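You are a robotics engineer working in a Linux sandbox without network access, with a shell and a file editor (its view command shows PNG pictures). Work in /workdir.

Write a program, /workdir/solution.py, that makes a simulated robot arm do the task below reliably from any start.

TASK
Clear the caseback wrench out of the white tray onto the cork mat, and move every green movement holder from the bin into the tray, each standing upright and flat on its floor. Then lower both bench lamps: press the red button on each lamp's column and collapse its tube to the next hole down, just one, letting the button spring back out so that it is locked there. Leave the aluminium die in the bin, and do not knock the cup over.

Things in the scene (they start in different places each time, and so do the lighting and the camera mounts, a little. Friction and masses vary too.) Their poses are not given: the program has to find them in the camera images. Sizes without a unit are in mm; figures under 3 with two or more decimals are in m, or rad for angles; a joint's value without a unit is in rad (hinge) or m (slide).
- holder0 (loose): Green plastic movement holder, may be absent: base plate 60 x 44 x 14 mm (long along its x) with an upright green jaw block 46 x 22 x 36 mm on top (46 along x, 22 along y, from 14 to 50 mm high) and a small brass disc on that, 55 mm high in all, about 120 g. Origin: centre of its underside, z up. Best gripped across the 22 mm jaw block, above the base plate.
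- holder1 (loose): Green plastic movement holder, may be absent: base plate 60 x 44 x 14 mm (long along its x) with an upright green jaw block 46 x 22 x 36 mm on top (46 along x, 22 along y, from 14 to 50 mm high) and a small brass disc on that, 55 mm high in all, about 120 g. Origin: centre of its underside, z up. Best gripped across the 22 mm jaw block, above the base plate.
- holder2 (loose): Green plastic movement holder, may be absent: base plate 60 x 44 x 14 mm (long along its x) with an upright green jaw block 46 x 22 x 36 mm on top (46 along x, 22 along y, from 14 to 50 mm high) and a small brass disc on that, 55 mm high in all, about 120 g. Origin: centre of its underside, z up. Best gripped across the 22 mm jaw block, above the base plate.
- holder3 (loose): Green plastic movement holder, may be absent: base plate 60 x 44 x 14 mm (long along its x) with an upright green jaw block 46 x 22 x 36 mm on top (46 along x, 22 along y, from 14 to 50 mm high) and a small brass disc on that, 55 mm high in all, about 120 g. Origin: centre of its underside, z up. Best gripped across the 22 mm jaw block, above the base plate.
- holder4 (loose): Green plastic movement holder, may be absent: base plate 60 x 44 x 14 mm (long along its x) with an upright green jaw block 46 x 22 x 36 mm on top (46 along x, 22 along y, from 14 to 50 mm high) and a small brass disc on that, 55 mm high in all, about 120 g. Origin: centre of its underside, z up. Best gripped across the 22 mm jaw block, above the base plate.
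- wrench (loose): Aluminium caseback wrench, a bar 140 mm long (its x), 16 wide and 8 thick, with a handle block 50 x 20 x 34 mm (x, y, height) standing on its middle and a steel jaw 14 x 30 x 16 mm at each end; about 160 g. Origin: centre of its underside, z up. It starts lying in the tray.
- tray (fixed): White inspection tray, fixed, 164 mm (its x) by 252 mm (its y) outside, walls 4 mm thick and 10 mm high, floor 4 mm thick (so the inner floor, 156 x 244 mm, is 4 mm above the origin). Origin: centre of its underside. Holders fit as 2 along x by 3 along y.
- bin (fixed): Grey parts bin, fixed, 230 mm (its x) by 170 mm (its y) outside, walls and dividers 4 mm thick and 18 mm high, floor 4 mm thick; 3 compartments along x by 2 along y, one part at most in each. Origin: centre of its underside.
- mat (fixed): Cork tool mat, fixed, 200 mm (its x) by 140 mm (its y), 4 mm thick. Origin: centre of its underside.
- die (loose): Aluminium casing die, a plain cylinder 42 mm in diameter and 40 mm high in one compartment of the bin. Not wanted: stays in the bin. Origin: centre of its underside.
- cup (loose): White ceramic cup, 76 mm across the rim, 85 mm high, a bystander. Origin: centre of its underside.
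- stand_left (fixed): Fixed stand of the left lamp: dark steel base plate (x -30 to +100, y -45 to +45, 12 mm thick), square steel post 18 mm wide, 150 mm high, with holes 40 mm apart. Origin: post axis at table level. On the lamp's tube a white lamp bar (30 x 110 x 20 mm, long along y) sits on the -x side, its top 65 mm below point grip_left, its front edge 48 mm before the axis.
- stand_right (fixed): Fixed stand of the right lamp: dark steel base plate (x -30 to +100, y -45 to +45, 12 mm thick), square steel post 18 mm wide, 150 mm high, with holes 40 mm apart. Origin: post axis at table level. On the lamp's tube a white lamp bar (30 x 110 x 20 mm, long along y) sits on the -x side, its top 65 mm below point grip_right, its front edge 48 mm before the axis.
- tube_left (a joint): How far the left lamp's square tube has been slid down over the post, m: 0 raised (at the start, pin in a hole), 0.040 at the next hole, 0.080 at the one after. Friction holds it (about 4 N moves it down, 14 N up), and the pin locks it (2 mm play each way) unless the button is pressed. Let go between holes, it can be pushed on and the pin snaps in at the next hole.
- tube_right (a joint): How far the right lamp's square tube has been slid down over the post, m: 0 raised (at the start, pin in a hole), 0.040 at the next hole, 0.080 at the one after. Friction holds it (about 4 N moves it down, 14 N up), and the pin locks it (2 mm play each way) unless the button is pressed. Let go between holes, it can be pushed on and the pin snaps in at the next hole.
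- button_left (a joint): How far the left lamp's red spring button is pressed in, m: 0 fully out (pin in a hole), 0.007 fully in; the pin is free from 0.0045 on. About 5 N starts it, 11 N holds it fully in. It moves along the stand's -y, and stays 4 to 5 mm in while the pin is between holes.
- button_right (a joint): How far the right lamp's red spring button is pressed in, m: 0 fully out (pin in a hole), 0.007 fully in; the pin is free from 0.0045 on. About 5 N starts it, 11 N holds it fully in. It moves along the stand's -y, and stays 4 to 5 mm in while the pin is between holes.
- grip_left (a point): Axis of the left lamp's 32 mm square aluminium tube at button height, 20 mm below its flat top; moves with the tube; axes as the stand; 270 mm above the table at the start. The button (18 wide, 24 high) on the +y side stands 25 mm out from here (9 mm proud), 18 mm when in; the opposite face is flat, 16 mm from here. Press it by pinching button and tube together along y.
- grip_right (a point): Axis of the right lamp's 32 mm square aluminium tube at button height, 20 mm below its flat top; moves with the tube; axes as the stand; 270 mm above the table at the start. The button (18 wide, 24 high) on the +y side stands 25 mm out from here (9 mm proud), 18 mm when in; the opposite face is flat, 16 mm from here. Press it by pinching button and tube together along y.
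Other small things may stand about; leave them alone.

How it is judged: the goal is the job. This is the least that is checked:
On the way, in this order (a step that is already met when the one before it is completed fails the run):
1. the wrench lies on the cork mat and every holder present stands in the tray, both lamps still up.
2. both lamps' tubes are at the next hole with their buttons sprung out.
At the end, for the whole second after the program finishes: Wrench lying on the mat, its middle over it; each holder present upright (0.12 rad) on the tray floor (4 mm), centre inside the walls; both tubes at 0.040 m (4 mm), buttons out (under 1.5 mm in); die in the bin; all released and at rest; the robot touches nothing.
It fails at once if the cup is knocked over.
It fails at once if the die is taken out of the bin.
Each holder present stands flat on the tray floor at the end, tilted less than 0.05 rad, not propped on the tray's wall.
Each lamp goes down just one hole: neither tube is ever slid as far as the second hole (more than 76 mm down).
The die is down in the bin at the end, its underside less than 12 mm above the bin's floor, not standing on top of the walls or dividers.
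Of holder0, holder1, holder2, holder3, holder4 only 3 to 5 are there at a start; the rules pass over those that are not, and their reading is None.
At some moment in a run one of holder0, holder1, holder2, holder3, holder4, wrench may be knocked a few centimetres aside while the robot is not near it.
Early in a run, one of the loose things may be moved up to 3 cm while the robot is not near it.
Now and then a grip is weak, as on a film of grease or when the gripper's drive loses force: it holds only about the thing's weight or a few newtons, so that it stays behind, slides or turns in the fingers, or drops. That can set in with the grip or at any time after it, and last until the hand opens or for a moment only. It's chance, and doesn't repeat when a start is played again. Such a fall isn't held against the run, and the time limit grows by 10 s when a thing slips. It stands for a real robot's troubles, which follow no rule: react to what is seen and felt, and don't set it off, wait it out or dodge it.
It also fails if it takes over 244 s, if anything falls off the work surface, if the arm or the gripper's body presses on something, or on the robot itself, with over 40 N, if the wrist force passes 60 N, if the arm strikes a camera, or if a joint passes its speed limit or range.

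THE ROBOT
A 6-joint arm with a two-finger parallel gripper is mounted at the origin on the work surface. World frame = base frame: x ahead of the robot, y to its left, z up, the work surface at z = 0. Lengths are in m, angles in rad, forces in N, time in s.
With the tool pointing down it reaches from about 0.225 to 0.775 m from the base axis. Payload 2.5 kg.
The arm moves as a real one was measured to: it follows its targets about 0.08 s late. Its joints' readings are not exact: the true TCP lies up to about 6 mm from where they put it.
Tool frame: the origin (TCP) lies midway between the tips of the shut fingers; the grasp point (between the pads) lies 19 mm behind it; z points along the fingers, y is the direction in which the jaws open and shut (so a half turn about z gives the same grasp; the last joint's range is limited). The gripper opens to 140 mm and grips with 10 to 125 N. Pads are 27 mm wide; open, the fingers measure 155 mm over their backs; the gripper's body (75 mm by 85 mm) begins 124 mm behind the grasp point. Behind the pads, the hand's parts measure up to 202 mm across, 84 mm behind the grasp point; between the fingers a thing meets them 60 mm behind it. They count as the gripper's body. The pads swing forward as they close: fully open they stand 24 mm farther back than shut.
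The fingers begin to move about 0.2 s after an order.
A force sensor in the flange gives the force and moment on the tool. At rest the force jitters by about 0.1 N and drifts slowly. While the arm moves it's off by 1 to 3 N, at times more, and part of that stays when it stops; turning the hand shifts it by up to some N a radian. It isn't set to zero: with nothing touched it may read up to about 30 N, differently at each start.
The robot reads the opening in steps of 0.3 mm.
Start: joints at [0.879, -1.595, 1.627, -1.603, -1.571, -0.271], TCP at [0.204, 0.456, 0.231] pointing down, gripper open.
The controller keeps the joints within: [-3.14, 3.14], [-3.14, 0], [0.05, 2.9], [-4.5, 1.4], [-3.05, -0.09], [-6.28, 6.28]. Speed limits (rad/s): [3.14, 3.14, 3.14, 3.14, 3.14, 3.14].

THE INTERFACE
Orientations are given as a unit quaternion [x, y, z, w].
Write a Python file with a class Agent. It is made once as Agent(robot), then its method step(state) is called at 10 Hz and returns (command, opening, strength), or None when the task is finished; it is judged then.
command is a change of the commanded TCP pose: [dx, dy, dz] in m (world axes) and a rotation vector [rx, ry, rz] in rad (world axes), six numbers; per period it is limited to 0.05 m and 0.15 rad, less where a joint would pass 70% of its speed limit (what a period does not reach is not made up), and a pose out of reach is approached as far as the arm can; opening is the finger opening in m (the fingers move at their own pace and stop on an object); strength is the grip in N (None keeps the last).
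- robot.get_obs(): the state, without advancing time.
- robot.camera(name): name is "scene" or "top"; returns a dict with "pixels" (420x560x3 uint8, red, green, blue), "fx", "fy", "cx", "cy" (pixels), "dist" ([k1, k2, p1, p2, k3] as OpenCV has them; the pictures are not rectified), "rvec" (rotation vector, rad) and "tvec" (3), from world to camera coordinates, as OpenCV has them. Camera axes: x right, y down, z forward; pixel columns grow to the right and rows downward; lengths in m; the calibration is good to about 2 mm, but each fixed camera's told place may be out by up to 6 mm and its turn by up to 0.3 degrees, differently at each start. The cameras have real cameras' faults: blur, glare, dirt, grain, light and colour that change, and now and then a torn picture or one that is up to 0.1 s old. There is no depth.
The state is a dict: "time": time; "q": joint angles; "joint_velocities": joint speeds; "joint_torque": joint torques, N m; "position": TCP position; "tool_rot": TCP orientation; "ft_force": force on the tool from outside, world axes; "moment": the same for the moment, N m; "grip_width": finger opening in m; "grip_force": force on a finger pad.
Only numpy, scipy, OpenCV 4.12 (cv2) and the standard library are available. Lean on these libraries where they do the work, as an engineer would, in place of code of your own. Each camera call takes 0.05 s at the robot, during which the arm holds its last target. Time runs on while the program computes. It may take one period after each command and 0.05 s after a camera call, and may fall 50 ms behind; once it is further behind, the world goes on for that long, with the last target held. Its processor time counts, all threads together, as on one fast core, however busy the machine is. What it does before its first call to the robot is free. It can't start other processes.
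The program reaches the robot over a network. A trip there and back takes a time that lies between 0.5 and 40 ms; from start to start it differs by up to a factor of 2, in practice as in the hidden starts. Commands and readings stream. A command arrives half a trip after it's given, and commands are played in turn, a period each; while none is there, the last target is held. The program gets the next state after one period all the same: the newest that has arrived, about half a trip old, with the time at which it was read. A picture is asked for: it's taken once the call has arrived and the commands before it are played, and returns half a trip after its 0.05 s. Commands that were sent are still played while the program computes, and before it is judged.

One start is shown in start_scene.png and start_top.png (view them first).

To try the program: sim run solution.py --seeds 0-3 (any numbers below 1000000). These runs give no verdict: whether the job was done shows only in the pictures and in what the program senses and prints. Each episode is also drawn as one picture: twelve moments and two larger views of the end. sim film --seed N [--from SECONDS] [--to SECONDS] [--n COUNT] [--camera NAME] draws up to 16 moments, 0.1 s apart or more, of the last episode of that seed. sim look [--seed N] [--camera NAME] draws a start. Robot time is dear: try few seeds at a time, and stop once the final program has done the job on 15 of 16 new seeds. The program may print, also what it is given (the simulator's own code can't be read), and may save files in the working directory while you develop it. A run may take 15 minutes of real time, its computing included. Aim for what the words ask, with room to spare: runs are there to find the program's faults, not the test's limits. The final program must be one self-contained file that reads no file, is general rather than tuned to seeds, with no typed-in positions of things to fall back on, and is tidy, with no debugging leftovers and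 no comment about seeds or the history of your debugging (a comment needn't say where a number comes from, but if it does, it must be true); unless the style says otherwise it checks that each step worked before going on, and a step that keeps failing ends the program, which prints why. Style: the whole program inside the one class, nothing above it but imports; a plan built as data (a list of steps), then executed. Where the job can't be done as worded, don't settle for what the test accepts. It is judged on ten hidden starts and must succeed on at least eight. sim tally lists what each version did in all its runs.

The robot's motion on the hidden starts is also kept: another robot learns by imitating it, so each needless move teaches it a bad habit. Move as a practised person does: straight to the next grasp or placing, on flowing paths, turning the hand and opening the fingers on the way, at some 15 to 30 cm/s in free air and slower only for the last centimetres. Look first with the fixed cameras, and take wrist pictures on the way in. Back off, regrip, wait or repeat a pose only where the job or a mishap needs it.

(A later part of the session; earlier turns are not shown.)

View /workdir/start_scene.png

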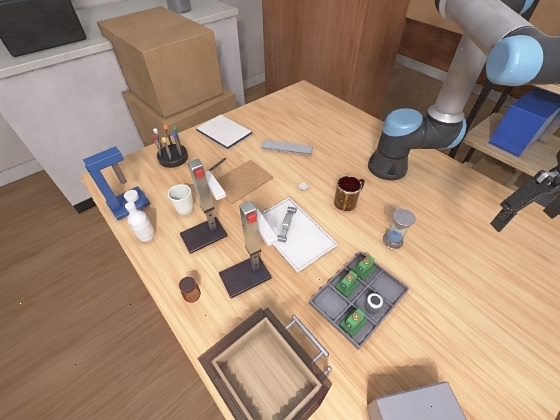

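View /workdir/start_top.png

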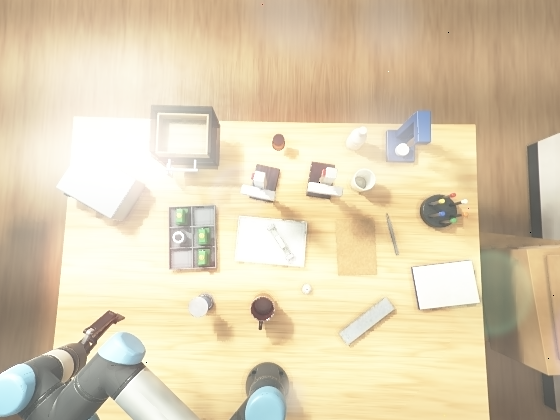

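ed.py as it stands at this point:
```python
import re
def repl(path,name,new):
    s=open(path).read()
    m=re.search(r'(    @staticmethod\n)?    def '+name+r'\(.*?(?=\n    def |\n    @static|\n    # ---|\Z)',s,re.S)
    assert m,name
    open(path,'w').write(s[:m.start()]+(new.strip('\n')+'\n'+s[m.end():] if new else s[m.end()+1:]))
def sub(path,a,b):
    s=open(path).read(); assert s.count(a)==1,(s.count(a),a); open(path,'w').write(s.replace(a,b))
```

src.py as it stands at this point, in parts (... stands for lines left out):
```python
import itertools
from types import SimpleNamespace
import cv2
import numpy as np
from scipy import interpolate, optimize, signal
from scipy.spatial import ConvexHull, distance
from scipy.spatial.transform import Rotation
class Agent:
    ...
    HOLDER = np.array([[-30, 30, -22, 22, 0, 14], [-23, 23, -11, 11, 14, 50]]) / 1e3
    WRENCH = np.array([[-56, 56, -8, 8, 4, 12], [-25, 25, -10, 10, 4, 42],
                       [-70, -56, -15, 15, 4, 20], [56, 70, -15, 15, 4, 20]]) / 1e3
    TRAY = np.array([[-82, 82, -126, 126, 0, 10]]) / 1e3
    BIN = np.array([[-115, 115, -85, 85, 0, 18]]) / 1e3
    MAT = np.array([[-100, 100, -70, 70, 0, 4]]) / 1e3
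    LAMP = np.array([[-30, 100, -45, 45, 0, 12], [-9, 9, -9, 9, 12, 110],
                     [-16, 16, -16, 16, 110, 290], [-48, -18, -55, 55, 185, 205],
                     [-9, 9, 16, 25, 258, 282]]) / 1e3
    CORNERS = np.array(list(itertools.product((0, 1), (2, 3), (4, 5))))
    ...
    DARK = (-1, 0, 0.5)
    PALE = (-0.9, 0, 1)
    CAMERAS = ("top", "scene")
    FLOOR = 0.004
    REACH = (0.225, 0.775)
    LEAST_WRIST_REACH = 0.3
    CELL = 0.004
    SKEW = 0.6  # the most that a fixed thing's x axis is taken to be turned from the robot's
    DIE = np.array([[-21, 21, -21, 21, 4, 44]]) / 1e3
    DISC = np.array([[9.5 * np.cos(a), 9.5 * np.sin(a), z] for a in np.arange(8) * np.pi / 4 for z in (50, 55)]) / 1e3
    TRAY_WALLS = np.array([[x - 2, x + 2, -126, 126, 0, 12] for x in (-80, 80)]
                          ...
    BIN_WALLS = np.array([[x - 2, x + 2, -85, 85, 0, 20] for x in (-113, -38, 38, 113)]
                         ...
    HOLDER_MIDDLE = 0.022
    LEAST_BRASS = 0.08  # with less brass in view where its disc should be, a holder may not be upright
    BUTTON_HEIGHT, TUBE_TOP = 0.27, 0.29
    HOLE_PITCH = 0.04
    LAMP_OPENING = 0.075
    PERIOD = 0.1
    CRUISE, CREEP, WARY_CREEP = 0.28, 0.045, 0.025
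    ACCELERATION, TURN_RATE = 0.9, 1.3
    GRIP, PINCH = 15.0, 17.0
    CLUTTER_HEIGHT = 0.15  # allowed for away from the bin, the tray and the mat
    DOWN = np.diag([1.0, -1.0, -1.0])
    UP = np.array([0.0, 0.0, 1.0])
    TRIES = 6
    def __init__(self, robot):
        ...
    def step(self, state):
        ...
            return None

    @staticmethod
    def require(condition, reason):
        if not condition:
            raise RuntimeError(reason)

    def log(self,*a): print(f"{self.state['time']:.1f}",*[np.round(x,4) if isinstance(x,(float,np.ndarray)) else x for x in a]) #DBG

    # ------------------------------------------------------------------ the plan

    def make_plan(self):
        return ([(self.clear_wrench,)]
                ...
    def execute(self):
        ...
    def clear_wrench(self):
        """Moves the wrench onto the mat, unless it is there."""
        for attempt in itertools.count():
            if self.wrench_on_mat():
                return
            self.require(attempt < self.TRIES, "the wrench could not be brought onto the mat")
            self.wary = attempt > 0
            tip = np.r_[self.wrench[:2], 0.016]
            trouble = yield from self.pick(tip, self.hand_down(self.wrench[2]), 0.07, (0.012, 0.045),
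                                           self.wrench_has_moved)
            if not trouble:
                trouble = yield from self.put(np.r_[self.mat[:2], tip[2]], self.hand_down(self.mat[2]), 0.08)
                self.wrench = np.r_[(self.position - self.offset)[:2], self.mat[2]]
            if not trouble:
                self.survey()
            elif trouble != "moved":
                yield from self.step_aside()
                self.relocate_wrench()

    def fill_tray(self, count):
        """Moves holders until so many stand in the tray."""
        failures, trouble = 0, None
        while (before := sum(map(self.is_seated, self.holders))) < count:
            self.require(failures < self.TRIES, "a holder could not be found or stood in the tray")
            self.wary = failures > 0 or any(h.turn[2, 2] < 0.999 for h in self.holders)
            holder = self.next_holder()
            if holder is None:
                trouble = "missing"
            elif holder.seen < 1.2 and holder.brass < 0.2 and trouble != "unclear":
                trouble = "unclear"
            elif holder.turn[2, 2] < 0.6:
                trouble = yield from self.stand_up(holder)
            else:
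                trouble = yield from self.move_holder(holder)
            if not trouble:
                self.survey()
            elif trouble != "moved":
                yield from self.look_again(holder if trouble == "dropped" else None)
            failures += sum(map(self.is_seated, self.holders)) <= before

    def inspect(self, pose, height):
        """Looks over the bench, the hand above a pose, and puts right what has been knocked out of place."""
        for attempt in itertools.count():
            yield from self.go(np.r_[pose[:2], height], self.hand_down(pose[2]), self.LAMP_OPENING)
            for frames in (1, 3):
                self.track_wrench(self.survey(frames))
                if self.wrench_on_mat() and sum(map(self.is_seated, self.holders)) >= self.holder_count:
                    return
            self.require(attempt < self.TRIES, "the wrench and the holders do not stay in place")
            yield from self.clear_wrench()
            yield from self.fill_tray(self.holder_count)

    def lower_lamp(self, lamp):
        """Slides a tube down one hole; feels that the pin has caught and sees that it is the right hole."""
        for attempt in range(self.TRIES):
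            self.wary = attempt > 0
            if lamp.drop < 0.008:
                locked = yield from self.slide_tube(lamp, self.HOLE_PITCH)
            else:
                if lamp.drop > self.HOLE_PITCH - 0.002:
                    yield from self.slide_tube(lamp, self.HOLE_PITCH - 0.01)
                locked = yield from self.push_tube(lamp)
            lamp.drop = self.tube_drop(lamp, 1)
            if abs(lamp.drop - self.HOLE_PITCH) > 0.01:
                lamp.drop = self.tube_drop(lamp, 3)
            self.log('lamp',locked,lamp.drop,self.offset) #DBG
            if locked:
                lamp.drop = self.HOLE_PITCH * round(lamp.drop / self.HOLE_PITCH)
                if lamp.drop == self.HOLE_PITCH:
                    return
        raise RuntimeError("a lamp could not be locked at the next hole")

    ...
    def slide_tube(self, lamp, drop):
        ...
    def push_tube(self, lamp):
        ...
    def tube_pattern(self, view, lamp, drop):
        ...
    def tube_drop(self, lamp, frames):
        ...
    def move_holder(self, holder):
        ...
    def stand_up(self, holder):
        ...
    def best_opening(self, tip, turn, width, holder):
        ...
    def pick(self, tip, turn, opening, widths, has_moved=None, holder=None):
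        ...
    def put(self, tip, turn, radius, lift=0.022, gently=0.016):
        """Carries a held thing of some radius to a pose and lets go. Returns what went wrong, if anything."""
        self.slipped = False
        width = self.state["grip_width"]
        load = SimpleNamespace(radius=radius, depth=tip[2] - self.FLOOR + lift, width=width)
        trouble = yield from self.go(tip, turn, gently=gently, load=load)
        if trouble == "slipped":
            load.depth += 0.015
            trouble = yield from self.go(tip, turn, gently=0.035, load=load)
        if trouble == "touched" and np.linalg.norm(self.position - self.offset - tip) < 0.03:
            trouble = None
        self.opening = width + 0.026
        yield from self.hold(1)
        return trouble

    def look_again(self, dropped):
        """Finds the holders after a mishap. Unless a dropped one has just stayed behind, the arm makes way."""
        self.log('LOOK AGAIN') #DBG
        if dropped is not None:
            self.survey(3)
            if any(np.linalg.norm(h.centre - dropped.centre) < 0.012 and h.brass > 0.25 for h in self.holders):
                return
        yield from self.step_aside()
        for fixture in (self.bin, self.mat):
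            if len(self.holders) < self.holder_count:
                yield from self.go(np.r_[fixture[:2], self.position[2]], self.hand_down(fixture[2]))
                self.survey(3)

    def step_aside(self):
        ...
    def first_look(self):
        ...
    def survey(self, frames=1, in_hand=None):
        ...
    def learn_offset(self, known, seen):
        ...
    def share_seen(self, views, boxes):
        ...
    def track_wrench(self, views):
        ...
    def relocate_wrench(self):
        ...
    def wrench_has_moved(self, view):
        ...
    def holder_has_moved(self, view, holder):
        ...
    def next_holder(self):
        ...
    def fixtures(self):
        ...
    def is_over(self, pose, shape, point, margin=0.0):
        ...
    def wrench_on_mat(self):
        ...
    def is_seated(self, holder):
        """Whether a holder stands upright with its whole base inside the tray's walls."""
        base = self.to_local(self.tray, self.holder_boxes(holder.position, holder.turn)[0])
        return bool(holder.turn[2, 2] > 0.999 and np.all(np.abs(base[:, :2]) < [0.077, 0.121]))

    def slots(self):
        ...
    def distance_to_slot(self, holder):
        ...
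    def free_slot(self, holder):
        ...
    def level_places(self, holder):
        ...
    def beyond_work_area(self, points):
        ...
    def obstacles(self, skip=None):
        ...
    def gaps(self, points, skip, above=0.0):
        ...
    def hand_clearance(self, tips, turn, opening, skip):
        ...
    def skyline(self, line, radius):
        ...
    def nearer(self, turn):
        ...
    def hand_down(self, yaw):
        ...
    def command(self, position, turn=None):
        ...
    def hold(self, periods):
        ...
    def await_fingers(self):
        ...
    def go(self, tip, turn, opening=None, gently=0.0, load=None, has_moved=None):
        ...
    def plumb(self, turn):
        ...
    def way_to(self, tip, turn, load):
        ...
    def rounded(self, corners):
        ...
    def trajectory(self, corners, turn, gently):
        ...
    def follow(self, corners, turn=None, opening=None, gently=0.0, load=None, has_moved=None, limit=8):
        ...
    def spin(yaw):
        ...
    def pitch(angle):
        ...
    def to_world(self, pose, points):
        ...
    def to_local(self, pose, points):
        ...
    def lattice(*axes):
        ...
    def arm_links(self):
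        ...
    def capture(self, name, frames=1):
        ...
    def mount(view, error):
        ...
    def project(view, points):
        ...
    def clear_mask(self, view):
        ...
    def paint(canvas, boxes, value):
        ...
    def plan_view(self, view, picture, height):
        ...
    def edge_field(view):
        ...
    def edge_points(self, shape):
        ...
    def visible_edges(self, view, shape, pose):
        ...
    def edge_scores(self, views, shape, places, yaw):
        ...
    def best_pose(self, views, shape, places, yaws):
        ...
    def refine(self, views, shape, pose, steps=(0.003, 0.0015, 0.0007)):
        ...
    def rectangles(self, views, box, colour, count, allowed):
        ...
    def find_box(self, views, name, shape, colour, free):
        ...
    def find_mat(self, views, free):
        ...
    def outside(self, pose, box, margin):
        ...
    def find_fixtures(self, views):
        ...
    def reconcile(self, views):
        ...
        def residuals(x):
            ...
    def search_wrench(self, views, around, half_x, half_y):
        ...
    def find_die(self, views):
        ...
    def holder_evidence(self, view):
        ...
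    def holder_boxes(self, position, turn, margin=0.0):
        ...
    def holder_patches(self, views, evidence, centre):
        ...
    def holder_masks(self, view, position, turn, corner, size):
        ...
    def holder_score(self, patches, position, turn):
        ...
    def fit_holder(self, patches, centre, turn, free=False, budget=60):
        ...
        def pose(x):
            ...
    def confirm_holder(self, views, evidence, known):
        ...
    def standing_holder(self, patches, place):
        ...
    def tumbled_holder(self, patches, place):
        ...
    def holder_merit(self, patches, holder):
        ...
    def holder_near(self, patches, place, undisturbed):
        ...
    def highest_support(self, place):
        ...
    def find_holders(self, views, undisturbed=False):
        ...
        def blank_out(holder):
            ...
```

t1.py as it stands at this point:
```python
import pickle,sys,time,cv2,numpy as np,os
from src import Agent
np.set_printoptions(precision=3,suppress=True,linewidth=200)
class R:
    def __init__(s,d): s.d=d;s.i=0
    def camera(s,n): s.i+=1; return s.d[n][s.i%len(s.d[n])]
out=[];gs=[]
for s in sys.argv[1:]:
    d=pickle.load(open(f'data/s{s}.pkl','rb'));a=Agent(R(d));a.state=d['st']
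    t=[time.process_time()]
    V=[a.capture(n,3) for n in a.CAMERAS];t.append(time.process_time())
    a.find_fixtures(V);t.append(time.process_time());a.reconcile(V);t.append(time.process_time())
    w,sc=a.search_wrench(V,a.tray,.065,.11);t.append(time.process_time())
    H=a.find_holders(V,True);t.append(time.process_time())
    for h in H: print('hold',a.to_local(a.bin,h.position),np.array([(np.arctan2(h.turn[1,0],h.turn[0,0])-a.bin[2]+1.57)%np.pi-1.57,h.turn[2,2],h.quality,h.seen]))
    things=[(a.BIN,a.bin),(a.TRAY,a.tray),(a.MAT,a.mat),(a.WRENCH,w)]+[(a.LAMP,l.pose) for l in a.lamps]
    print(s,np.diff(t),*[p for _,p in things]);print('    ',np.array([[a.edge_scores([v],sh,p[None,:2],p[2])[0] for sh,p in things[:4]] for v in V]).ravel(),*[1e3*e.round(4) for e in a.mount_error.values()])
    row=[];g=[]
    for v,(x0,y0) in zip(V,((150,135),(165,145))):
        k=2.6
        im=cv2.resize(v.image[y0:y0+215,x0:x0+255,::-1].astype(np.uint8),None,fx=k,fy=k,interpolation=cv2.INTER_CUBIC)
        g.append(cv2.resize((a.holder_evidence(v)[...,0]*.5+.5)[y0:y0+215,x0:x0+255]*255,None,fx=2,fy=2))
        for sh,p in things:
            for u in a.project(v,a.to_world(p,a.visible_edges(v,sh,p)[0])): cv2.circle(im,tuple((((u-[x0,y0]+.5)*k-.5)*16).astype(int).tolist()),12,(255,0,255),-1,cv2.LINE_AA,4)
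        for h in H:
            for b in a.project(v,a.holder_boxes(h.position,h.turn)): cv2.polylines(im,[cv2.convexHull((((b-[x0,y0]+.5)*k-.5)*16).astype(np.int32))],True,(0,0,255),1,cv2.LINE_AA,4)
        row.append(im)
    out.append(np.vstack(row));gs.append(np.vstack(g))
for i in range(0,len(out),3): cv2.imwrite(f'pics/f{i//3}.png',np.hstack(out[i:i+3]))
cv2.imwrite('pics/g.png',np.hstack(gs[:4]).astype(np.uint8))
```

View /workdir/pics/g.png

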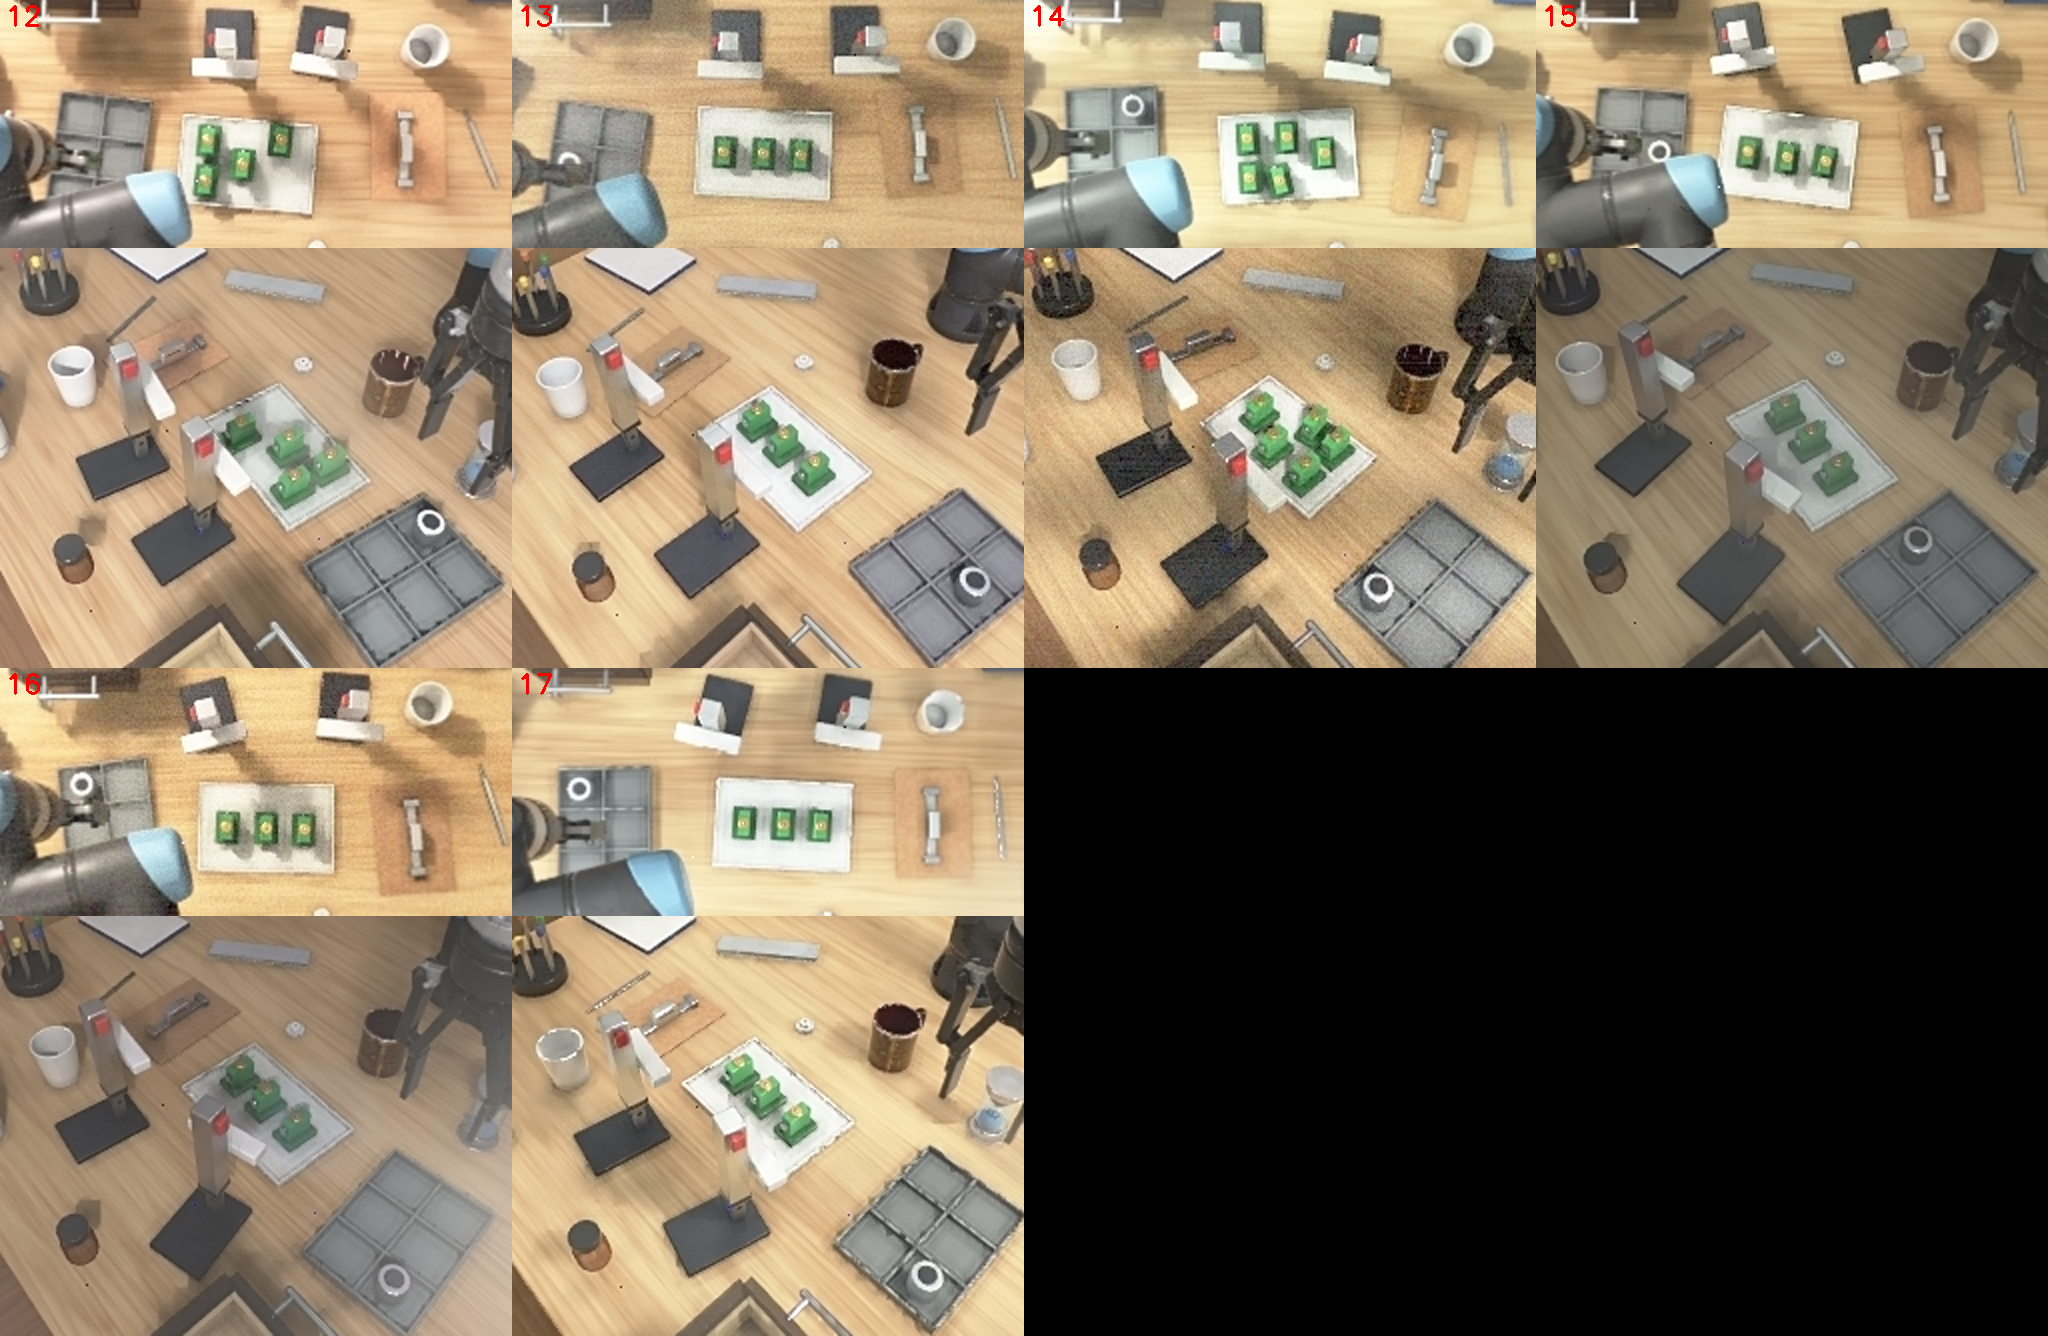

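```bash
cd /workdir; cat > e15.py <<'E'
from ed import *
P='src.py'
sub(P,"< [0.077, 0.121]","< [0.075, 0.119]")
sub(P,"with its whole base inside the tray's walls","in the tray with its whole base clear of the walls")
sub(P,"            load.depth += 0.015\n","            self.report(\"the grip weakened; setting down slowly\")\n")
sub(P,"h.brass > 0.25 for","h.brass > 0.14 for")
sub(P,'''    def log(self''','''    def report(self, message):
        print(f"{self.state['time']:.1f} s: {message}")

    def log(self''')
sub(P,'''            if not trouble:
                self.survey()
            elif trouble != "moved":
                yield from self.step_aside()
                self.relocate_wrench()''','''            if not trouble:
                self.survey()
                continue
            self.report(f"wrench {trouble}")
            if trouble != "moved":
                yield from self.step_aside()
                self.relocate_wrench()''')
sub(P,'''            elif trouble != "moved":
                yield from self.look_again''','''            else:
                self.report(f"holder {trouble}")
                if trouble != "moved":
                    yield from self.look_again''')
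sub(P,'''do not stay in place")
''','''do not stay in place")
            self.report("something is out of place")
''')
sub(P,'''        raise RuntimeError("a lamp could''','''            self.report("the lamp is not locked at the next hole yet")
        raise RuntimeError("a lamp could''')
E
python3 e15.py; cat > mk.sh <<'E'
grep -v '#DBG' src.py | python3 -c "
import sys,re
s=sys.stdin.read();h,b=s.split('class Agent');print(h+'class Agent'+re.sub(r'\n{3,}','\n\n',b).rstrip())" > solution.py
E
sh mk.sh; awk 'length>120{print FILENAME":"FNR": "length}' solution.py; sed -n 1,470p solution.py
```

```bash
cd /workdir; cat > t7.py <<'E'
exec(open('t1.py').read().split('out=[]')[0])
for s in range(24):
    d=pickle.load(open(f'data/s{s}.pkl','rb'));a=Agent(R(d));a.state=d['st'];a.first_look()
    print(s,a.holder_count,'mat',a.mat,'tray',a.tray,'w',a.to_local(a.tray,np.r_[a.wrench[:2],0])[:2],round(a.wrench[2],2),'die',a.to_local(a.bin,a.die)[:2],np.array([l.pose[1] for l in a.lamps]),np.min([(h.quality,h.brass) for h in a.holders],0))
E
python3 t7.py
```

```text
solution.py:506: 121
solution.py:558: 121
solution.py:617: 124
solution.py:619: 128
solution.py:621: 121
solution.py:702: 128
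import itertools
from types import SimpleNamespace

import cv2
import numpy as np
from scipy import interpolate, optimize, signal
from scipy.spatial import ConvexHull, distance
from scipy.spatial.transform import Rotation


class Agent:
    """Moves the wrench to the mat and the holders to the tray, then lowers both lamps one hole.

    Things are found by fitting box models to both fixed cameras. A flat pose is (x, y, yaw).
    Every step of the plan is a generator that yields one robot command per period.
    """

    # Shapes, as boxes (x0, x1, y0, y1, z0, z1) in the thing's own frame.
    HOLDER = np.array([[-30, 30, -22, 22, 0, 14], [-23, 23, -11, 11, 14, 50]]) / 1e3
    WRENCH = np.array([[-56, 56, -8, 8, 4, 12], [-25, 25, -10, 10, 4, 42],
                       [-70, -56, -15, 15, 4, 20], [56, 70, -15, 15, 4, 20]]) / 1e3
    TRAY = np.array([[-82, 82, -126, 126, 0, 10]]) / 1e3
    BIN = np.array([[-115, 115, -85, 85, 0, 18]]) / 1e3
    MAT = np.array([[-100, 100, -70, 70, 0, 4]]) / 1e3
    LAMP = np.array([[-30, 100, -45, 45, 0, 12], [-9, 9, -9, 9, 12, 110],
                     [-16, 16, -16, 16, 110, 290], [-48, -18, -55, 55, 185, 205],
                     [-9, 9, 16, 25, 258, 282]]) / 1e3
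    CORNERS = np.array(list(itertools.product((0, 1), (2, 3), (4, 5))))
    # What sets a thing off from the wooden bench: weights on log red, log green and log blue.
    DARK = (-1, 0, 0.5)
    PALE = (-0.9, 0, 1)
    CAMERAS = ("top", "scene")
    FLOOR = 0.004
    REACH = (0.225, 0.775)
    LEAST_WRIST_REACH = 0.3
    CELL = 0.004
    SKEW = 0.6  # the most that a fixed thing's x axis is taken to be turned from the robot's
    DIE = np.array([[-21, 21, -21, 21, 4, 44]]) / 1e3
    DISC = np.array([[9.5 * np.cos(a), 9.5 * np.sin(a), z] for a in np.arange(8) * np.pi / 4 for z in (50, 55)]) / 1e3
    TRAY_WALLS = np.array([[x - 2, x + 2, -126, 126, 0, 12] for x in (-80, 80)]
                          + [[-82, 82, y - 2, y + 2, 0, 12] for y in (-124, 124)]) / 1e3
    BIN_WALLS = np.array([[x - 2, x + 2, -85, 85, 0, 20] for x in (-113, -38, 38, 113)]
                         + [[-115, 115, y - 2, y + 2, 0, 20] for y in (-83, 0, 83)]) / 1e3
    HOLDER_MIDDLE = 0.022
    LEAST_BRASS = 0.08  # with less brass in view where its disc should be, a holder may not be upright
    BUTTON_HEIGHT, TUBE_TOP = 0.27, 0.29
    HOLE_PITCH = 0.04
    LAMP_OPENING = 0.075

    PERIOD = 0.1
    CRUISE, CREEP, WARY_CREEP = 0.28, 0.045, 0.025
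    ACCELERATION, TURN_RATE = 0.9, 1.3
    GRIP, PINCH = 15.0, 17.0
    CLUTTER_HEIGHT = 0.15  # allowed for away from the bin, the tray and the mat
    DOWN = np.diag([1.0, -1.0, -1.0])
    UP = np.array([0.0, 0.0, 1.0])
    TRIES = 6

    def __init__(self, robot):
        cv2.setNumThreads(1)
        self.robot = robot
        self.bench = self.lattice(np.arange(0.1, 0.88, self.CELL), np.arange(-0.7, 0.7, self.CELL), [0])[:, :, 0]
        falls = [(0, 0)] + [fall for tilt in (0.35, 0.7, 1.1, 1.5, 1.85, 2.2) for fall in ((tilt, 0), (0, tilt))]
        self.attitudes = Rotation.from_euler(
            "xyz", [(*fall, yaw) for fall in falls for yaw in np.arange(18) * np.pi / 9]).as_matrix()
        self.mount_error = {name: np.zeros(6) for name in self.CAMERAS}
        self.grainy, self.edge_cache = {}, {}
        self.bin = self.tray = self.mat = self.die = self.wrench = None
        self.lamps, self.holders = [], []
        self.holder_count = 0
        self.work_area = self.wrench_contrast = None
        self.offsets = []
        self.offset = np.zeros(3)  # from where the cameras see a thing to where the arm finds it
        self.slipped = self.wary = False
        self.state = self.position = self.turn = self.opening = None
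        self.velocity, self.strength = np.zeros(3), self.GRIP
        self.commands = self.execute()

    def step(self, state):
        self.state = state
        try:
            return next(self.commands, None)
        except RuntimeError as reason:
            print(f"Stopped: {reason}")
            return None

    @staticmethod
    def require(condition, reason):
        if not condition:
            raise RuntimeError(reason)

    def report(self, message):
        print(f"{self.state['time']:.1f} s: {message}")

    # ------------------------------------------------------------------ the plan

    def make_plan(self):
        return ([(self.clear_wrench,)]
                + [(self.fill_tray, count + 1) for count in range(self.holder_count)]
                + [(self.inspect, self.lamps[0].pose, self.TUBE_TOP + 0.03)]
                + [(self.lower_lamp, lamp) for lamp in self.lamps]
                + [(self.inspect, self.bin, self.TUBE_TOP - 0.01)])

    def execute(self):
        self.position = np.array(self.state["position"])
        self.turn = Rotation.from_quat(self.state["tool_rot"]).as_matrix()
        self.opening = self.state["grip_width"]
        for attempt in range(3):
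            try:
                self.first_look()
                break
            except RuntimeError as reason:
                self.require(attempt < 2, reason)
        for action, *arguments in self.make_plan():
            yield from action(*arguments)
        print(f"Done: wrench on the mat, {self.holder_count} holders in the tray, both lamps locked one hole down.")

    def clear_wrench(self):
        """Moves the wrench onto the mat, unless it is there."""
        for attempt in itertools.count():
            if self.wrench_on_mat():
                return
            self.require(attempt < self.TRIES, "the wrench could not be brought onto the mat")
            self.wary = attempt > 0
            tip = np.r_[self.wrench[:2], 0.016]
            trouble = yield from self.pick(tip, self.hand_down(self.wrench[2]), 0.07, (0.012, 0.045),
                                           self.wrench_has_moved)
            if not trouble:
                trouble = yield from self.put(np.r_[self.mat[:2], tip[2]], self.hand_down(self.mat[2]), 0.08)
                self.wrench = np.r_[(self.position - self.offset)[:2], self.mat[2]]
            if not trouble:
                self.survey()
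                continue
            self.report(f"wrench {trouble}")
            if trouble != "moved":
                yield from self.step_aside()
                self.relocate_wrench()

    def fill_tray(self, count):
        """Moves holders until so many stand in the tray."""
        failures, trouble = 0, None
        while (before := sum(map(self.is_seated, self.holders))) < count:
            self.require(failures < self.TRIES, "a holder could not be found or stood in the tray")
            self.wary = failures > 0 or any(h.turn[2, 2] < 0.999 for h in self.holders)
            holder = self.next_holder()
            if holder is None:
                trouble = "missing"
            elif holder.seen < 1.2 and holder.brass < 0.2 and trouble != "unclear":
                trouble = "unclear"
            elif holder.turn[2, 2] < 0.6:
                trouble = yield from self.stand_up(holder)
            else:
                trouble = yield from self.move_holder(holder)
            if not trouble:
                self.survey()
            else:
                self.report(f"holder {trouble}")
                if trouble != "moved":
                    yield from self.look_again(holder if trouble == "dropped" else None)
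            failures += sum(map(self.is_seated, self.holders)) <= before

    def inspect(self, pose, height):
        """Looks over the bench, the hand above a pose, and puts right what has been knocked out of place."""
        for attempt in itertools.count():
            yield from self.go(np.r_[pose[:2], height], self.hand_down(pose[2]), self.LAMP_OPENING)
            for frames in (1, 3):
                self.track_wrench(self.survey(frames))
                if self.wrench_on_mat() and sum(map(self.is_seated, self.holders)) >= self.holder_count:
                    return
            self.require(attempt < self.TRIES, "the wrench and the holders do not stay in place")
            self.report("something is out of place")
            yield from self.clear_wrench()
            yield from self.fill_tray(self.holder_count)

    def lower_lamp(self, lamp):
        """Slides a tube down one hole; feels that the pin has caught and sees that it is the right hole."""
        for attempt in range(self.TRIES):
            self.wary = attempt > 0
            if lamp.drop < 0.008:
                locked = yield from self.slide_tube(lamp, self.HOLE_PITCH)
            else:
                if lamp.drop > self.HOLE_PITCH - 0.002:
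                    yield from self.slide_tube(lamp, self.HOLE_PITCH - 0.01)
                locked = yield from self.push_tube(lamp)
            lamp.drop = self.tube_drop(lamp, 1)
            if abs(lamp.drop - self.HOLE_PITCH) > 0.01:
                lamp.drop = self.tube_drop(lamp, 3)
            if locked:
                lamp.drop = self.HOLE_PITCH * round(lamp.drop / self.HOLE_PITCH)
                if lamp.drop == self.HOLE_PITCH:
                    return
            self.report("the lamp is not locked at the next hole yet")
        raise RuntimeError("a lamp could not be locked at the next hole")

    # ------------------------------------------------------------------ the lamps

    def slide_tube(self, lamp, drop):
        """Pinches button and tube, slides them to a drop and lets go. Returns whether the button sprang out."""
        tip = self.to_world(lamp.pose, [0, 0.001, self.BUTTON_HEIGHT - 0.021 - lamp.drop])
        if (yield from self.go(tip, self.hand_down(lamp.pose[2]), self.LAMP_OPENING, gently=0.005)):
            return False
        across = self.spin(lamp.pose[2])[:, 1]
        self.opening, self.strength = 0.02, self.PINCH
        yield from self.hold(2)
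        rest = self.state["ft_force"]
        pressed = False
        for _ in range(25):
            push = (self.state["ft_force"] - rest) @ across
            pressed = 0.0325 < self.state["grip_width"] < 0.0355
            if pressed and abs(push) < 3:
                break
            yield self.command(self.position + across * np.clip(1.2e-4 * push, -0.003, 0.003))
        sprung = True
        if pressed:
            centred = self.position + across * ((self.state["position"] - self.position) @ across)
            self.offset = centred - tip
            yield from self.follow([centred - (drop - lamp.drop) * self.UP], gently=np.inf, limit=14)
            lamp.drop = drop
            # At this opening a pad still touches a button that has sprung out, but not one that is held in.
            self.opening = 0.044
            yield from self.await_fingers()
            yield from self.hold(1)
            sprung = self.state["grip_force"] > 1 and (self.state["ft_force"] - rest) @ across > 1
        self.opening = self.LAMP_OPENING
        yield from self.hold(1)
        return sprung

    def push_tube(self, lamp):
        """Pushes a tube that is between holes down by its top. Returns whether the pin stopped it."""
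        above = np.r_[lamp.pose[:2], self.TUBE_TOP - lamp.drop + 0.02]
        yield from self.go(above, self.hand_down(lamp.pose[2]))
        self.opening = 0.002
        yield from self.await_fingers()
        lowest = np.r_[self.position[:2], self.TUBE_TOP - self.HOLE_PITCH - 0.012]
        stopped = yield from self.follow([lowest], gently=np.inf, limit=15)
        yield from self.follow([above + self.offset])
        self.opening = self.LAMP_OPENING
        return stopped is not None

    def tube_pattern(self, view, lamp, drop):
        """The vertical changes of brightness over a tube's dark collar and its lamp bar's end, at some drop."""
        span, collar = np.linspace(-0.014, 0.014, 10), np.arange(0.102, 0.135, 0.003)
        faces = (self.lattice(span, [0.017], collar), self.lattice([0.017], span, collar),
                 self.lattice(span - 0.033, [0.055], np.arange(0.172, 0.22, 0.003)))
        pattern = []
        for face in faces:
            pixels = self.project(view, self.to_world(lamp.pose, face.squeeze() - drop * self.UP))
            change = np.diff(cv2.remap(view.image, pixels, None, cv2.INTER_LINEAR).mean(0), axis=0).ravel()
            pattern.append(change / (np.linalg.norm(change) + 10))
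        return np.concatenate(pattern)

    def tube_drop(self, lamp, frames):
        """How far a lamp's tube has moved down since the first look."""
        view = self.capture("scene", frames)
        drops = np.arange(0, 0.06, 0.001)
        scores = [self.tube_pattern(view, lamp, drop) @ lamp.pattern for drop in drops]
        return drops[np.argmax(scores)]

    # ------------------------------------------------------------------ handling

    def move_holder(self, holder):
        """Takes a holder by its jaw block and stands it in a free slot. Returns what went wrong, if anything."""
        slot = self.free_slot(holder)
        self.require(slot is not None, "there is no room left in the tray")
        height = 0.022
        tip, turn = holder.position + height * holder.turn[:, 2], self.nearer(holder.turn @ self.DOWN)
        opening, _ = self.best_opening(tip, turn, 0.022, holder)
        trouble = yield from self.pick(tip, turn, opening, (0.017, 0.03),
                                       lambda view: self.holder_has_moved(view, holder), holder)
        if trouble:
            return trouble
        slot = next(place for place in (self.free_slot(holder), slot) if place is not None)
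        trouble = yield from self.put(slot + height * self.UP, self.hand_down(self.tray[2]), 0.044)
        if not trouble:
            self.holders.append(SimpleNamespace(
                position=slot, turn=self.spin(self.tray[2]), centre=slot + self.HOLDER_MIDDLE * self.UP,
                quality=0.5, brass=0.4, seen=0, left_at=None if self.slipped else self.position))
        return trouble

    def stand_up(self, holder):
        """Takes a fallen holder with the hand leaning one way and sets it on its base leaning the other way."""
        fall = np.arccos(holder.turn[2, 2])
        heading = self.spin(np.arctan2(holder.turn[1, 2], holder.turn[0, 2]))
        width = 0.046 if abs(holder.turn[2, 0]) < abs(holder.turn[2, 1]) else 0.022
        grasps = []
        for lean in (0.75, 0.55, 0.35, 0.2, 0.1):
            turn = self.nearer(heading @ self.pitch(lean) @ self.DOWN)
            tip = holder.position + 0.037 * holder.turn[:, 2] + 0.01 * turn[:, 2]
            tip[2] = max(tip[2], 0.009 + 0.0135 * np.sin(lean))
            opening, room = self.best_opening(tip, turn, width, holder)
            grasps.append((min(room, 0.016) + 0.008 * lean, lean, tip, turn, opening))
        _, lean, tip, turn, opening = max(grasps, key=lambda grasp: grasp[0])

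        places = self.level_places(holder)
        self.require(len(places), "there is no room to stand a fallen holder up")
        options = []
        for side in (1, -1):
            swing = self.spin(self.tray[2] + side * np.pi / 2) @ self.pitch(-min(fall, lean + 1.05)) @ heading.T
            base = (self.holder_boxes(holder.position, holder.turn)[0] - tip) @ swing.T
            tips = places - [*base.mean(0)[:2], base[:, 2].min()]
            room = self.hand_clearance(tips, swing @ turn, width + 0.026, holder)
            costs = (np.linalg.norm(tips - tip, axis=1) + 0.05 * Rotation.from_matrix(swing).magnitude()
                     - 50 * np.minimum(room, 0.015))
            options.append((costs.min(), tips[costs.argmin()], swing @ turn))
        _, new_tip, new_turn = min(options, key=lambda option: option[0])

        trouble = yield from self.pick(tip, turn, opening, (width - 0.006, width + 0.024), holder=holder)
        if not trouble:
            trouble = yield from self.put(new_tip - 0.003 * self.UP, new_turn, 0.06, lift=0.04, gently=0.02)
        return trouble or "stood up"

    def best_opening(self, tip, turn, width, holder):
        """The opening that leaves most room both inside and outside the fingers, and that room."""
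        openings = width + np.array([0.044, 0.038, 0.032, 0.026, 0.02, 0.016])
        rooms = [min((o - width) / 2, self.hand_clearance(tip, turn, o, holder)[0]) for o in openings]
        return openings[np.argmax(rooms)], max(rooms)

    def pick(self, tip, turn, opening, widths, has_moved=None, holder=None):
        """Reaches for a thing, glancing at it on the way in, and grips it. Returns what went wrong, if anything."""
        trouble = yield from self.go(tip, turn, opening, gently=0.03, has_moved=has_moved)
        if trouble == "moved" or self.position[2] > tip[2] + 0.01:
            return trouble
        for attempt in range(2):
            self.opening, self.strength = 0.0, self.GRIP
            yield from self.hold(1)
            if holder is not None and attempt == 0:
                self.track_wrench(self.survey(in_hand=holder))
            yield from self.await_fingers()
            if not widths[0] < self.state["grip_width"] < widths[1]:
                return "missed"
            if self.state["grip_force"] > 0.5 * self.GRIP:
                return None
            self.opening = opening
            yield from self.await_fingers()
        return "weak"

    def put(self, tip, turn, radius, lift=0.022, gently=0.016):
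        """Carries a held thing of some radius to a pose and lets go. Returns what went wrong, if anything."""
        self.slipped = False
        width = self.state["grip_width"]
        load = SimpleNamespace(radius=radius, depth=tip[2] - self.FLOOR + lift, width=width)
        trouble = yield from self.go(tip, turn, gently=gently, load=load)
        if trouble == "slipped":
            self.report("the grip weakened; setting down slowly")
            trouble = yield from self.go(tip, turn, gently=0.035, load=load)
        if trouble == "touched" and np.linalg.norm(self.position - self.offset - tip) < 0.03:
            trouble = None
        self.opening = width + 0.026
        yield from self.hold(1)
        return trouble

    def look_again(self, dropped):
        """Finds the holders after a mishap. Unless a dropped one has just stayed behind, the arm makes way."""
        if dropped is not None:
            self.survey(3)
            if any(np.linalg.norm(h.centre - dropped.centre) < 0.012 and h.brass > 0.14 for h in self.holders):
                return
        yield from self.step_aside()
        for fixture in (self.bin, self.mat):
            if len(self.holders) < self.holder_count:
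                yield from self.go(np.r_[fixture[:2], self.position[2]], self.hand_down(fixture[2]))
                self.survey(3)

    def step_aside(self):
        """Lets go, moves to the right of where it was, so that the arm hides nothing there, and looks."""
        if self.opening == 0:
            self.opening = self.state["grip_width"] + 0.02
        y = min(self.position[1], 0.6 * self.position[1]) - 0.15
        yield from self.go(np.array([self.tray[0], max(y, self.mat[1] - 0.15), 0.15]), self.hand_down(0))
        self.survey(3)

    # ------------------------------------------------------------------ what is where

    def first_look(self):
        self.lamps, self.holders = [], []
        views = [self.capture(name, 3) for name in self.CAMERAS]
        self.find_fixtures(views)
        self.reconcile(views)
        corners = [self.to_world(pose, shape[0, self.CORNERS])[:, :2] for pose, shape in self.fixtures()]
        self.work_area = ConvexHull(np.concatenate(corners)).equations
        for lamp in self.lamps:
            lamp.pattern = self.tube_pattern(views[1], lamp, 0)
        self.die = self.find_die(views)
        self.wrench, score = self.search_wrench(views, self.tray, 0.04, 0.105)
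        self.require(score > 0.1, "cannot find the wrench")
        self.wrench_contrast = self.refine(views[1:], self.WRENCH, self.wrench, (0.002,))[1]
        self.holders = self.find_holders(views, undisturbed=True)
        self.holder_count = len(self.holders)
        self.require(self.holders, "cannot find any holder")

    def survey(self, frames=1, in_hand=None):
        """Updates the holders and the die, and returns the views. What is hidden is taken to be where it was."""
        views = [self.capture(name, 3 if self.grainy[name] else frames) for name in self.CAMERAS]
        if in_hand is not None:
            self.holders = [h for h in self.holders if h is not in_hand]
            for view in views:
                self.paint(view.clear, self.project(view, self.holder_boxes(in_hand.position, in_hand.turn, 0.012)), 0)
        found = sorted(self.find_holders(views), key=lambda h: -h.quality)
        held = in_hand is not None
        self.holder_count = max(self.holder_count, held + sum(h.quality > 0.4 and h.seen > 1.7 for h in found))
        for known in self.holders:
            match = next((h for h in found if np.linalg.norm(known.centre - h.centre) < 0.035), None)
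            if match is not None:
                self.learn_offset(known, match)
            elif self.share_seen(views, self.holder_boxes(known.position, known.turn)) < 1.1:
                found.append(known)
        self.holders = found[:self.holder_count - held]
        if self.share_seen(views, self.to_world(self.bin, self.BIN[:, self.CORNERS])) > 1.9:
            self.die = self.find_die(views)
        return views

    def learn_offset(self, known, seen):
        """The fingers centre a holder, so where it is seen afterwards tells the cameras' sideways error."""
        if known.left_at is None or seen is known:
            return
        across = self.spin(self.tray[2])[:, 1]
        error = (known.left_at - seen.position) @ across
        if seen.seen < 1.3:
            seen.left_at = known.left_at
        elif abs(error) < 0.014:
            self.offsets.append(error)
            self.offset = np.median(self.offsets) * across

    def share_seen(self, views, boxes):
        """How much of some boxes is in sight, summed over the views."""
        masks = [self.paint(np.zeros_like(view.clear), self.project(view, boxes), 1) for view in views]
        return sum(cv2.mean(view.clear, mask)[0] for view, mask in zip(views, masks))

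    def track_wrench(self, views):
        """Follows the wrench if it is in sight and has been knocked aside."""
        if self.share_seen(views, self.to_world(self.wrench, self.WRENCH[:, self.CORNERS])) < 0.7:
            return
        _, here = self.refine(views, self.WRENCH, self.wrench, (0.004, 0.002))
        if here < 0.14:
            pose, score = self.search_wrench(views, self.wrench, 0.06, 0.06)
            if score > max(here + 0.05, 0.15):
                self.wrench = pose

    def relocate_wrench(self):
        """Finds the wrench after a mishap, starting near where it was last."""
        views = [self.capture(name, 3) for name in self.CAMERAS]
        self.wrench, score = self.search_wrench(views, np.r_[self.wrench[:2], 0], 0.07, 0.12)
        if score < 0.17:
            self.wrench, score = self.search_wrench(views, (self.tray + self.mat) / 2, 0.12, 0.3)
        self.require(score > 0.1, "cannot find the wrench again")
        self.wrench_contrast = self.refine(views[1:], self.WRENCH, self.wrench, (0.002,))[1]

    def wrench_has_moved(self, view):
        """Whether one picture shows the wrench elsewhere; if so its pose is updated."""
        _, here = self.refine([view], self.WRENCH, self.wrench, (0.002,))
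        if here > 0.7 * self.wrench_contrast:
            return False
        views = [view, self.capture("top")]
        _, here = self.refine(views, self.WRENCH, self.wrench, (0.002,))
        pose, score = self.search_wrench(views, self.wrench, 0.05, 0.05)
        if score < here + 0.05:
            return False
        self.wrench, self.wrench_contrast = pose, 0
        return True

    def holder_has_moved(self, view, holder):
        """Whether one picture shows a holder elsewhere; if so all are looked at afresh."""
        patches = self.holder_patches([view], [self.holder_evidence(view)], holder.centre)
        now = self.fit_holder(patches, holder.centre, holder.turn, budget=40)
        shift = np.linalg.norm(now.centre - holder.centre)
        if now.seen < 0.7 or (shift < 0.008 and now.quality > -0.3):
            return False
        self.holders = [h for h in self.holders if h is not holder]
        self.survey()
        return True
```

```text
0 4 mat [ 0.503 -0.299 -0.15 ] tray [ 0.502 -0.045 -0.111] w [-0.007 -0.042] 0.61 die [-0.077  0.045] [-0.157  0.022] [0.577 0.561]
1 4 mat [ 0.496 -0.32  -0.02 ] tray [0.496 0.002 0.107] w [ 0.002 -0.025] 1.18 die [ 0.005 -0.039] [-0.158  0.069] [0.696 0.527]
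2 3 mat [ 0.49  -0.307 -0.1  ] tray [ 0.489 -0.039 -0.097] w [-0.002  0.003] 0.76 die [-0.003  0.039] [-0.145  0.06 ] [0.69  0.512]
3 3 mat [ 0.515 -0.33   0.02 ] tray [ 0.484 -0.048  0.022] w [-0.005  0.057] 0.45 die [ 0.074 -0.035] [-0.152  0.052] [0.583 0.39 ]
4 4 mat [ 0.517 -0.312 -0.01 ] tray [ 0.503 -0.029 -0.102] w [-0.     0.053] 3.25 die [ 0.072 -0.036] [-0.134  0.063] [0.623 0.383]
5 5 mat [ 0.468 -0.299 -0.08 ] tray [ 0.506 -0.01  -0.052] w [ 0.003 -0.025] 0.1 die [-0.076 -0.036] [-0.16   0.075] [0.678 0.405]
6 4 mat [ 0.512 -0.327  0.1  ] tray [ 0.499 -0.04  -0.028] w [ 0.001 -0.041] 0.6 die [-0.078 -0.036] [-0.178  0.075] [0.726 0.435]
7 4 mat [ 0.516 -0.314 -0.08 ] tray [ 0.495 -0.007 -0.063] w [-0.003 -0.04 ] 0.06 die [ 0.072 -0.032] [-0.141  0.045] [0.578 0.406]
8 5 mat [ 0.477 -0.315 -0.06 ] tray [ 0.492 -0.004  0.07 ] w [ 0.003 -0.042] 0.45 die [-0.     0.043] [-0.158  0.028] [0.592 0.427]
9 4 mat [ 0.475 -0.316 -0.14 ] tray [ 0.508 -0.039  0.068] w [-0.002  0.035] 1.17 die [-0.073 -0.032] [-0.144  0.068] [0.627 0.327]
10 3 mat [ 0.498 -0.296 -0.05 ] tray [ 0.509 -0.047 -0.085] w [-0.002  0.044] 0.99 die [ 0.074 -0.036] [-0.144  0.062] [0.589 0.522]
11 3 mat [ 0.521 -0.312 -0.   ] tray [ 0.479 -0.031 -0.11 ] w [ 0.005 -0.032] 0.48 die [-0.075  0.039] [-0.16   0.034] [0.442 0.343]
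12 4 mat [ 0.522 -0.298 -0.   ] tray [ 0.49  -0.001 -0.078] w [0.003 0.053] 0.88 die [-0.074 -0.031] [-0.131  0.037] [0.734 0.514]
13 3 mat [ 0.524 -0.299  0.06 ] tray [ 0.507 -0.006 -0.058] w [-0.002  0.035] 0.58 die [0.001 0.037] [-0.181  0.046] [0.646 0.467]
14 5 mat [ 0.492 -0.311 -0.12 ] tray [ 0.504 -0.033  0.088] w [-0.     0.047] 0.61 die [ 0.075 -0.042] [-0.145  0.065] [0.786 0.434]
15 3 mat [ 0.493 -0.294  0.12 ] tray [ 0.5   -0.009 -0.108] w [-0.001  0.048] 0.95 die [-0.002 -0.045] [-0.173  0.074] [0.746 0.47 ]
16 3 mat [ 0.476 -0.308  0.08 ] tray [ 0.497 -0.033 -0.042] w [ 0.004 -0.021] 0.48 die [0.076 0.038] [-0.18   0.059] [0.697 0.396]
17 3 mat [ 0.512 -0.327  0.03 ] tray [ 0.505 -0.047 -0.029] w [-0.002 -0.004] 0.51 die [0.074 0.042] [-0.15   0.078] [0.758 0.43 ]
18 4 mat [ 0.499 -0.321  0.06 ] tray [ 0.494 -0.012 -0.105] w [0.    0.016] 0.02 die [0.075 0.047] [-0.145  0.071] [0.575 0.309]
19 4 mat [ 0.492 -0.298  0.02 ] tray [ 0.493 -0.    -0.103] w [-0.002 -0.049] 0.46 die [ 0.001 -0.032] [-0.157  0.059] [0.593 0.295]
20 4 mat [ 0.509 -0.32  -0.06 ] tray [ 0.487 -0.037  0.001] w [-0.     0.015] 0.27 die [0.073 0.043] [-0.195  0.02 ] [0.653 0.475]
21 3 mat [ 0.53  -0.308  0.04 ] tray [ 0.505 -0.02  -0.097] w [0.005 0.021] 3.14 die [-0.077  0.037] [-0.176  0.035] [0.271 0.295]
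22 4 mat [ 0.471 -0.314 -0.14 ] tray [ 0.487 -0.047  0.035] w [-0.001 -0.034] 0.65 die [0.073 0.053] [-0.183  0.039] [0.187 0.34 ]
23 4 mat [ 0.509 -0.315 -0.04 ] tray [ 0.496 -0.021 -0.109] w [-0.001  0.02 ] 0.84 die [-0.077  0.051] [-0.15   0.045] [0.715 0.479]
```

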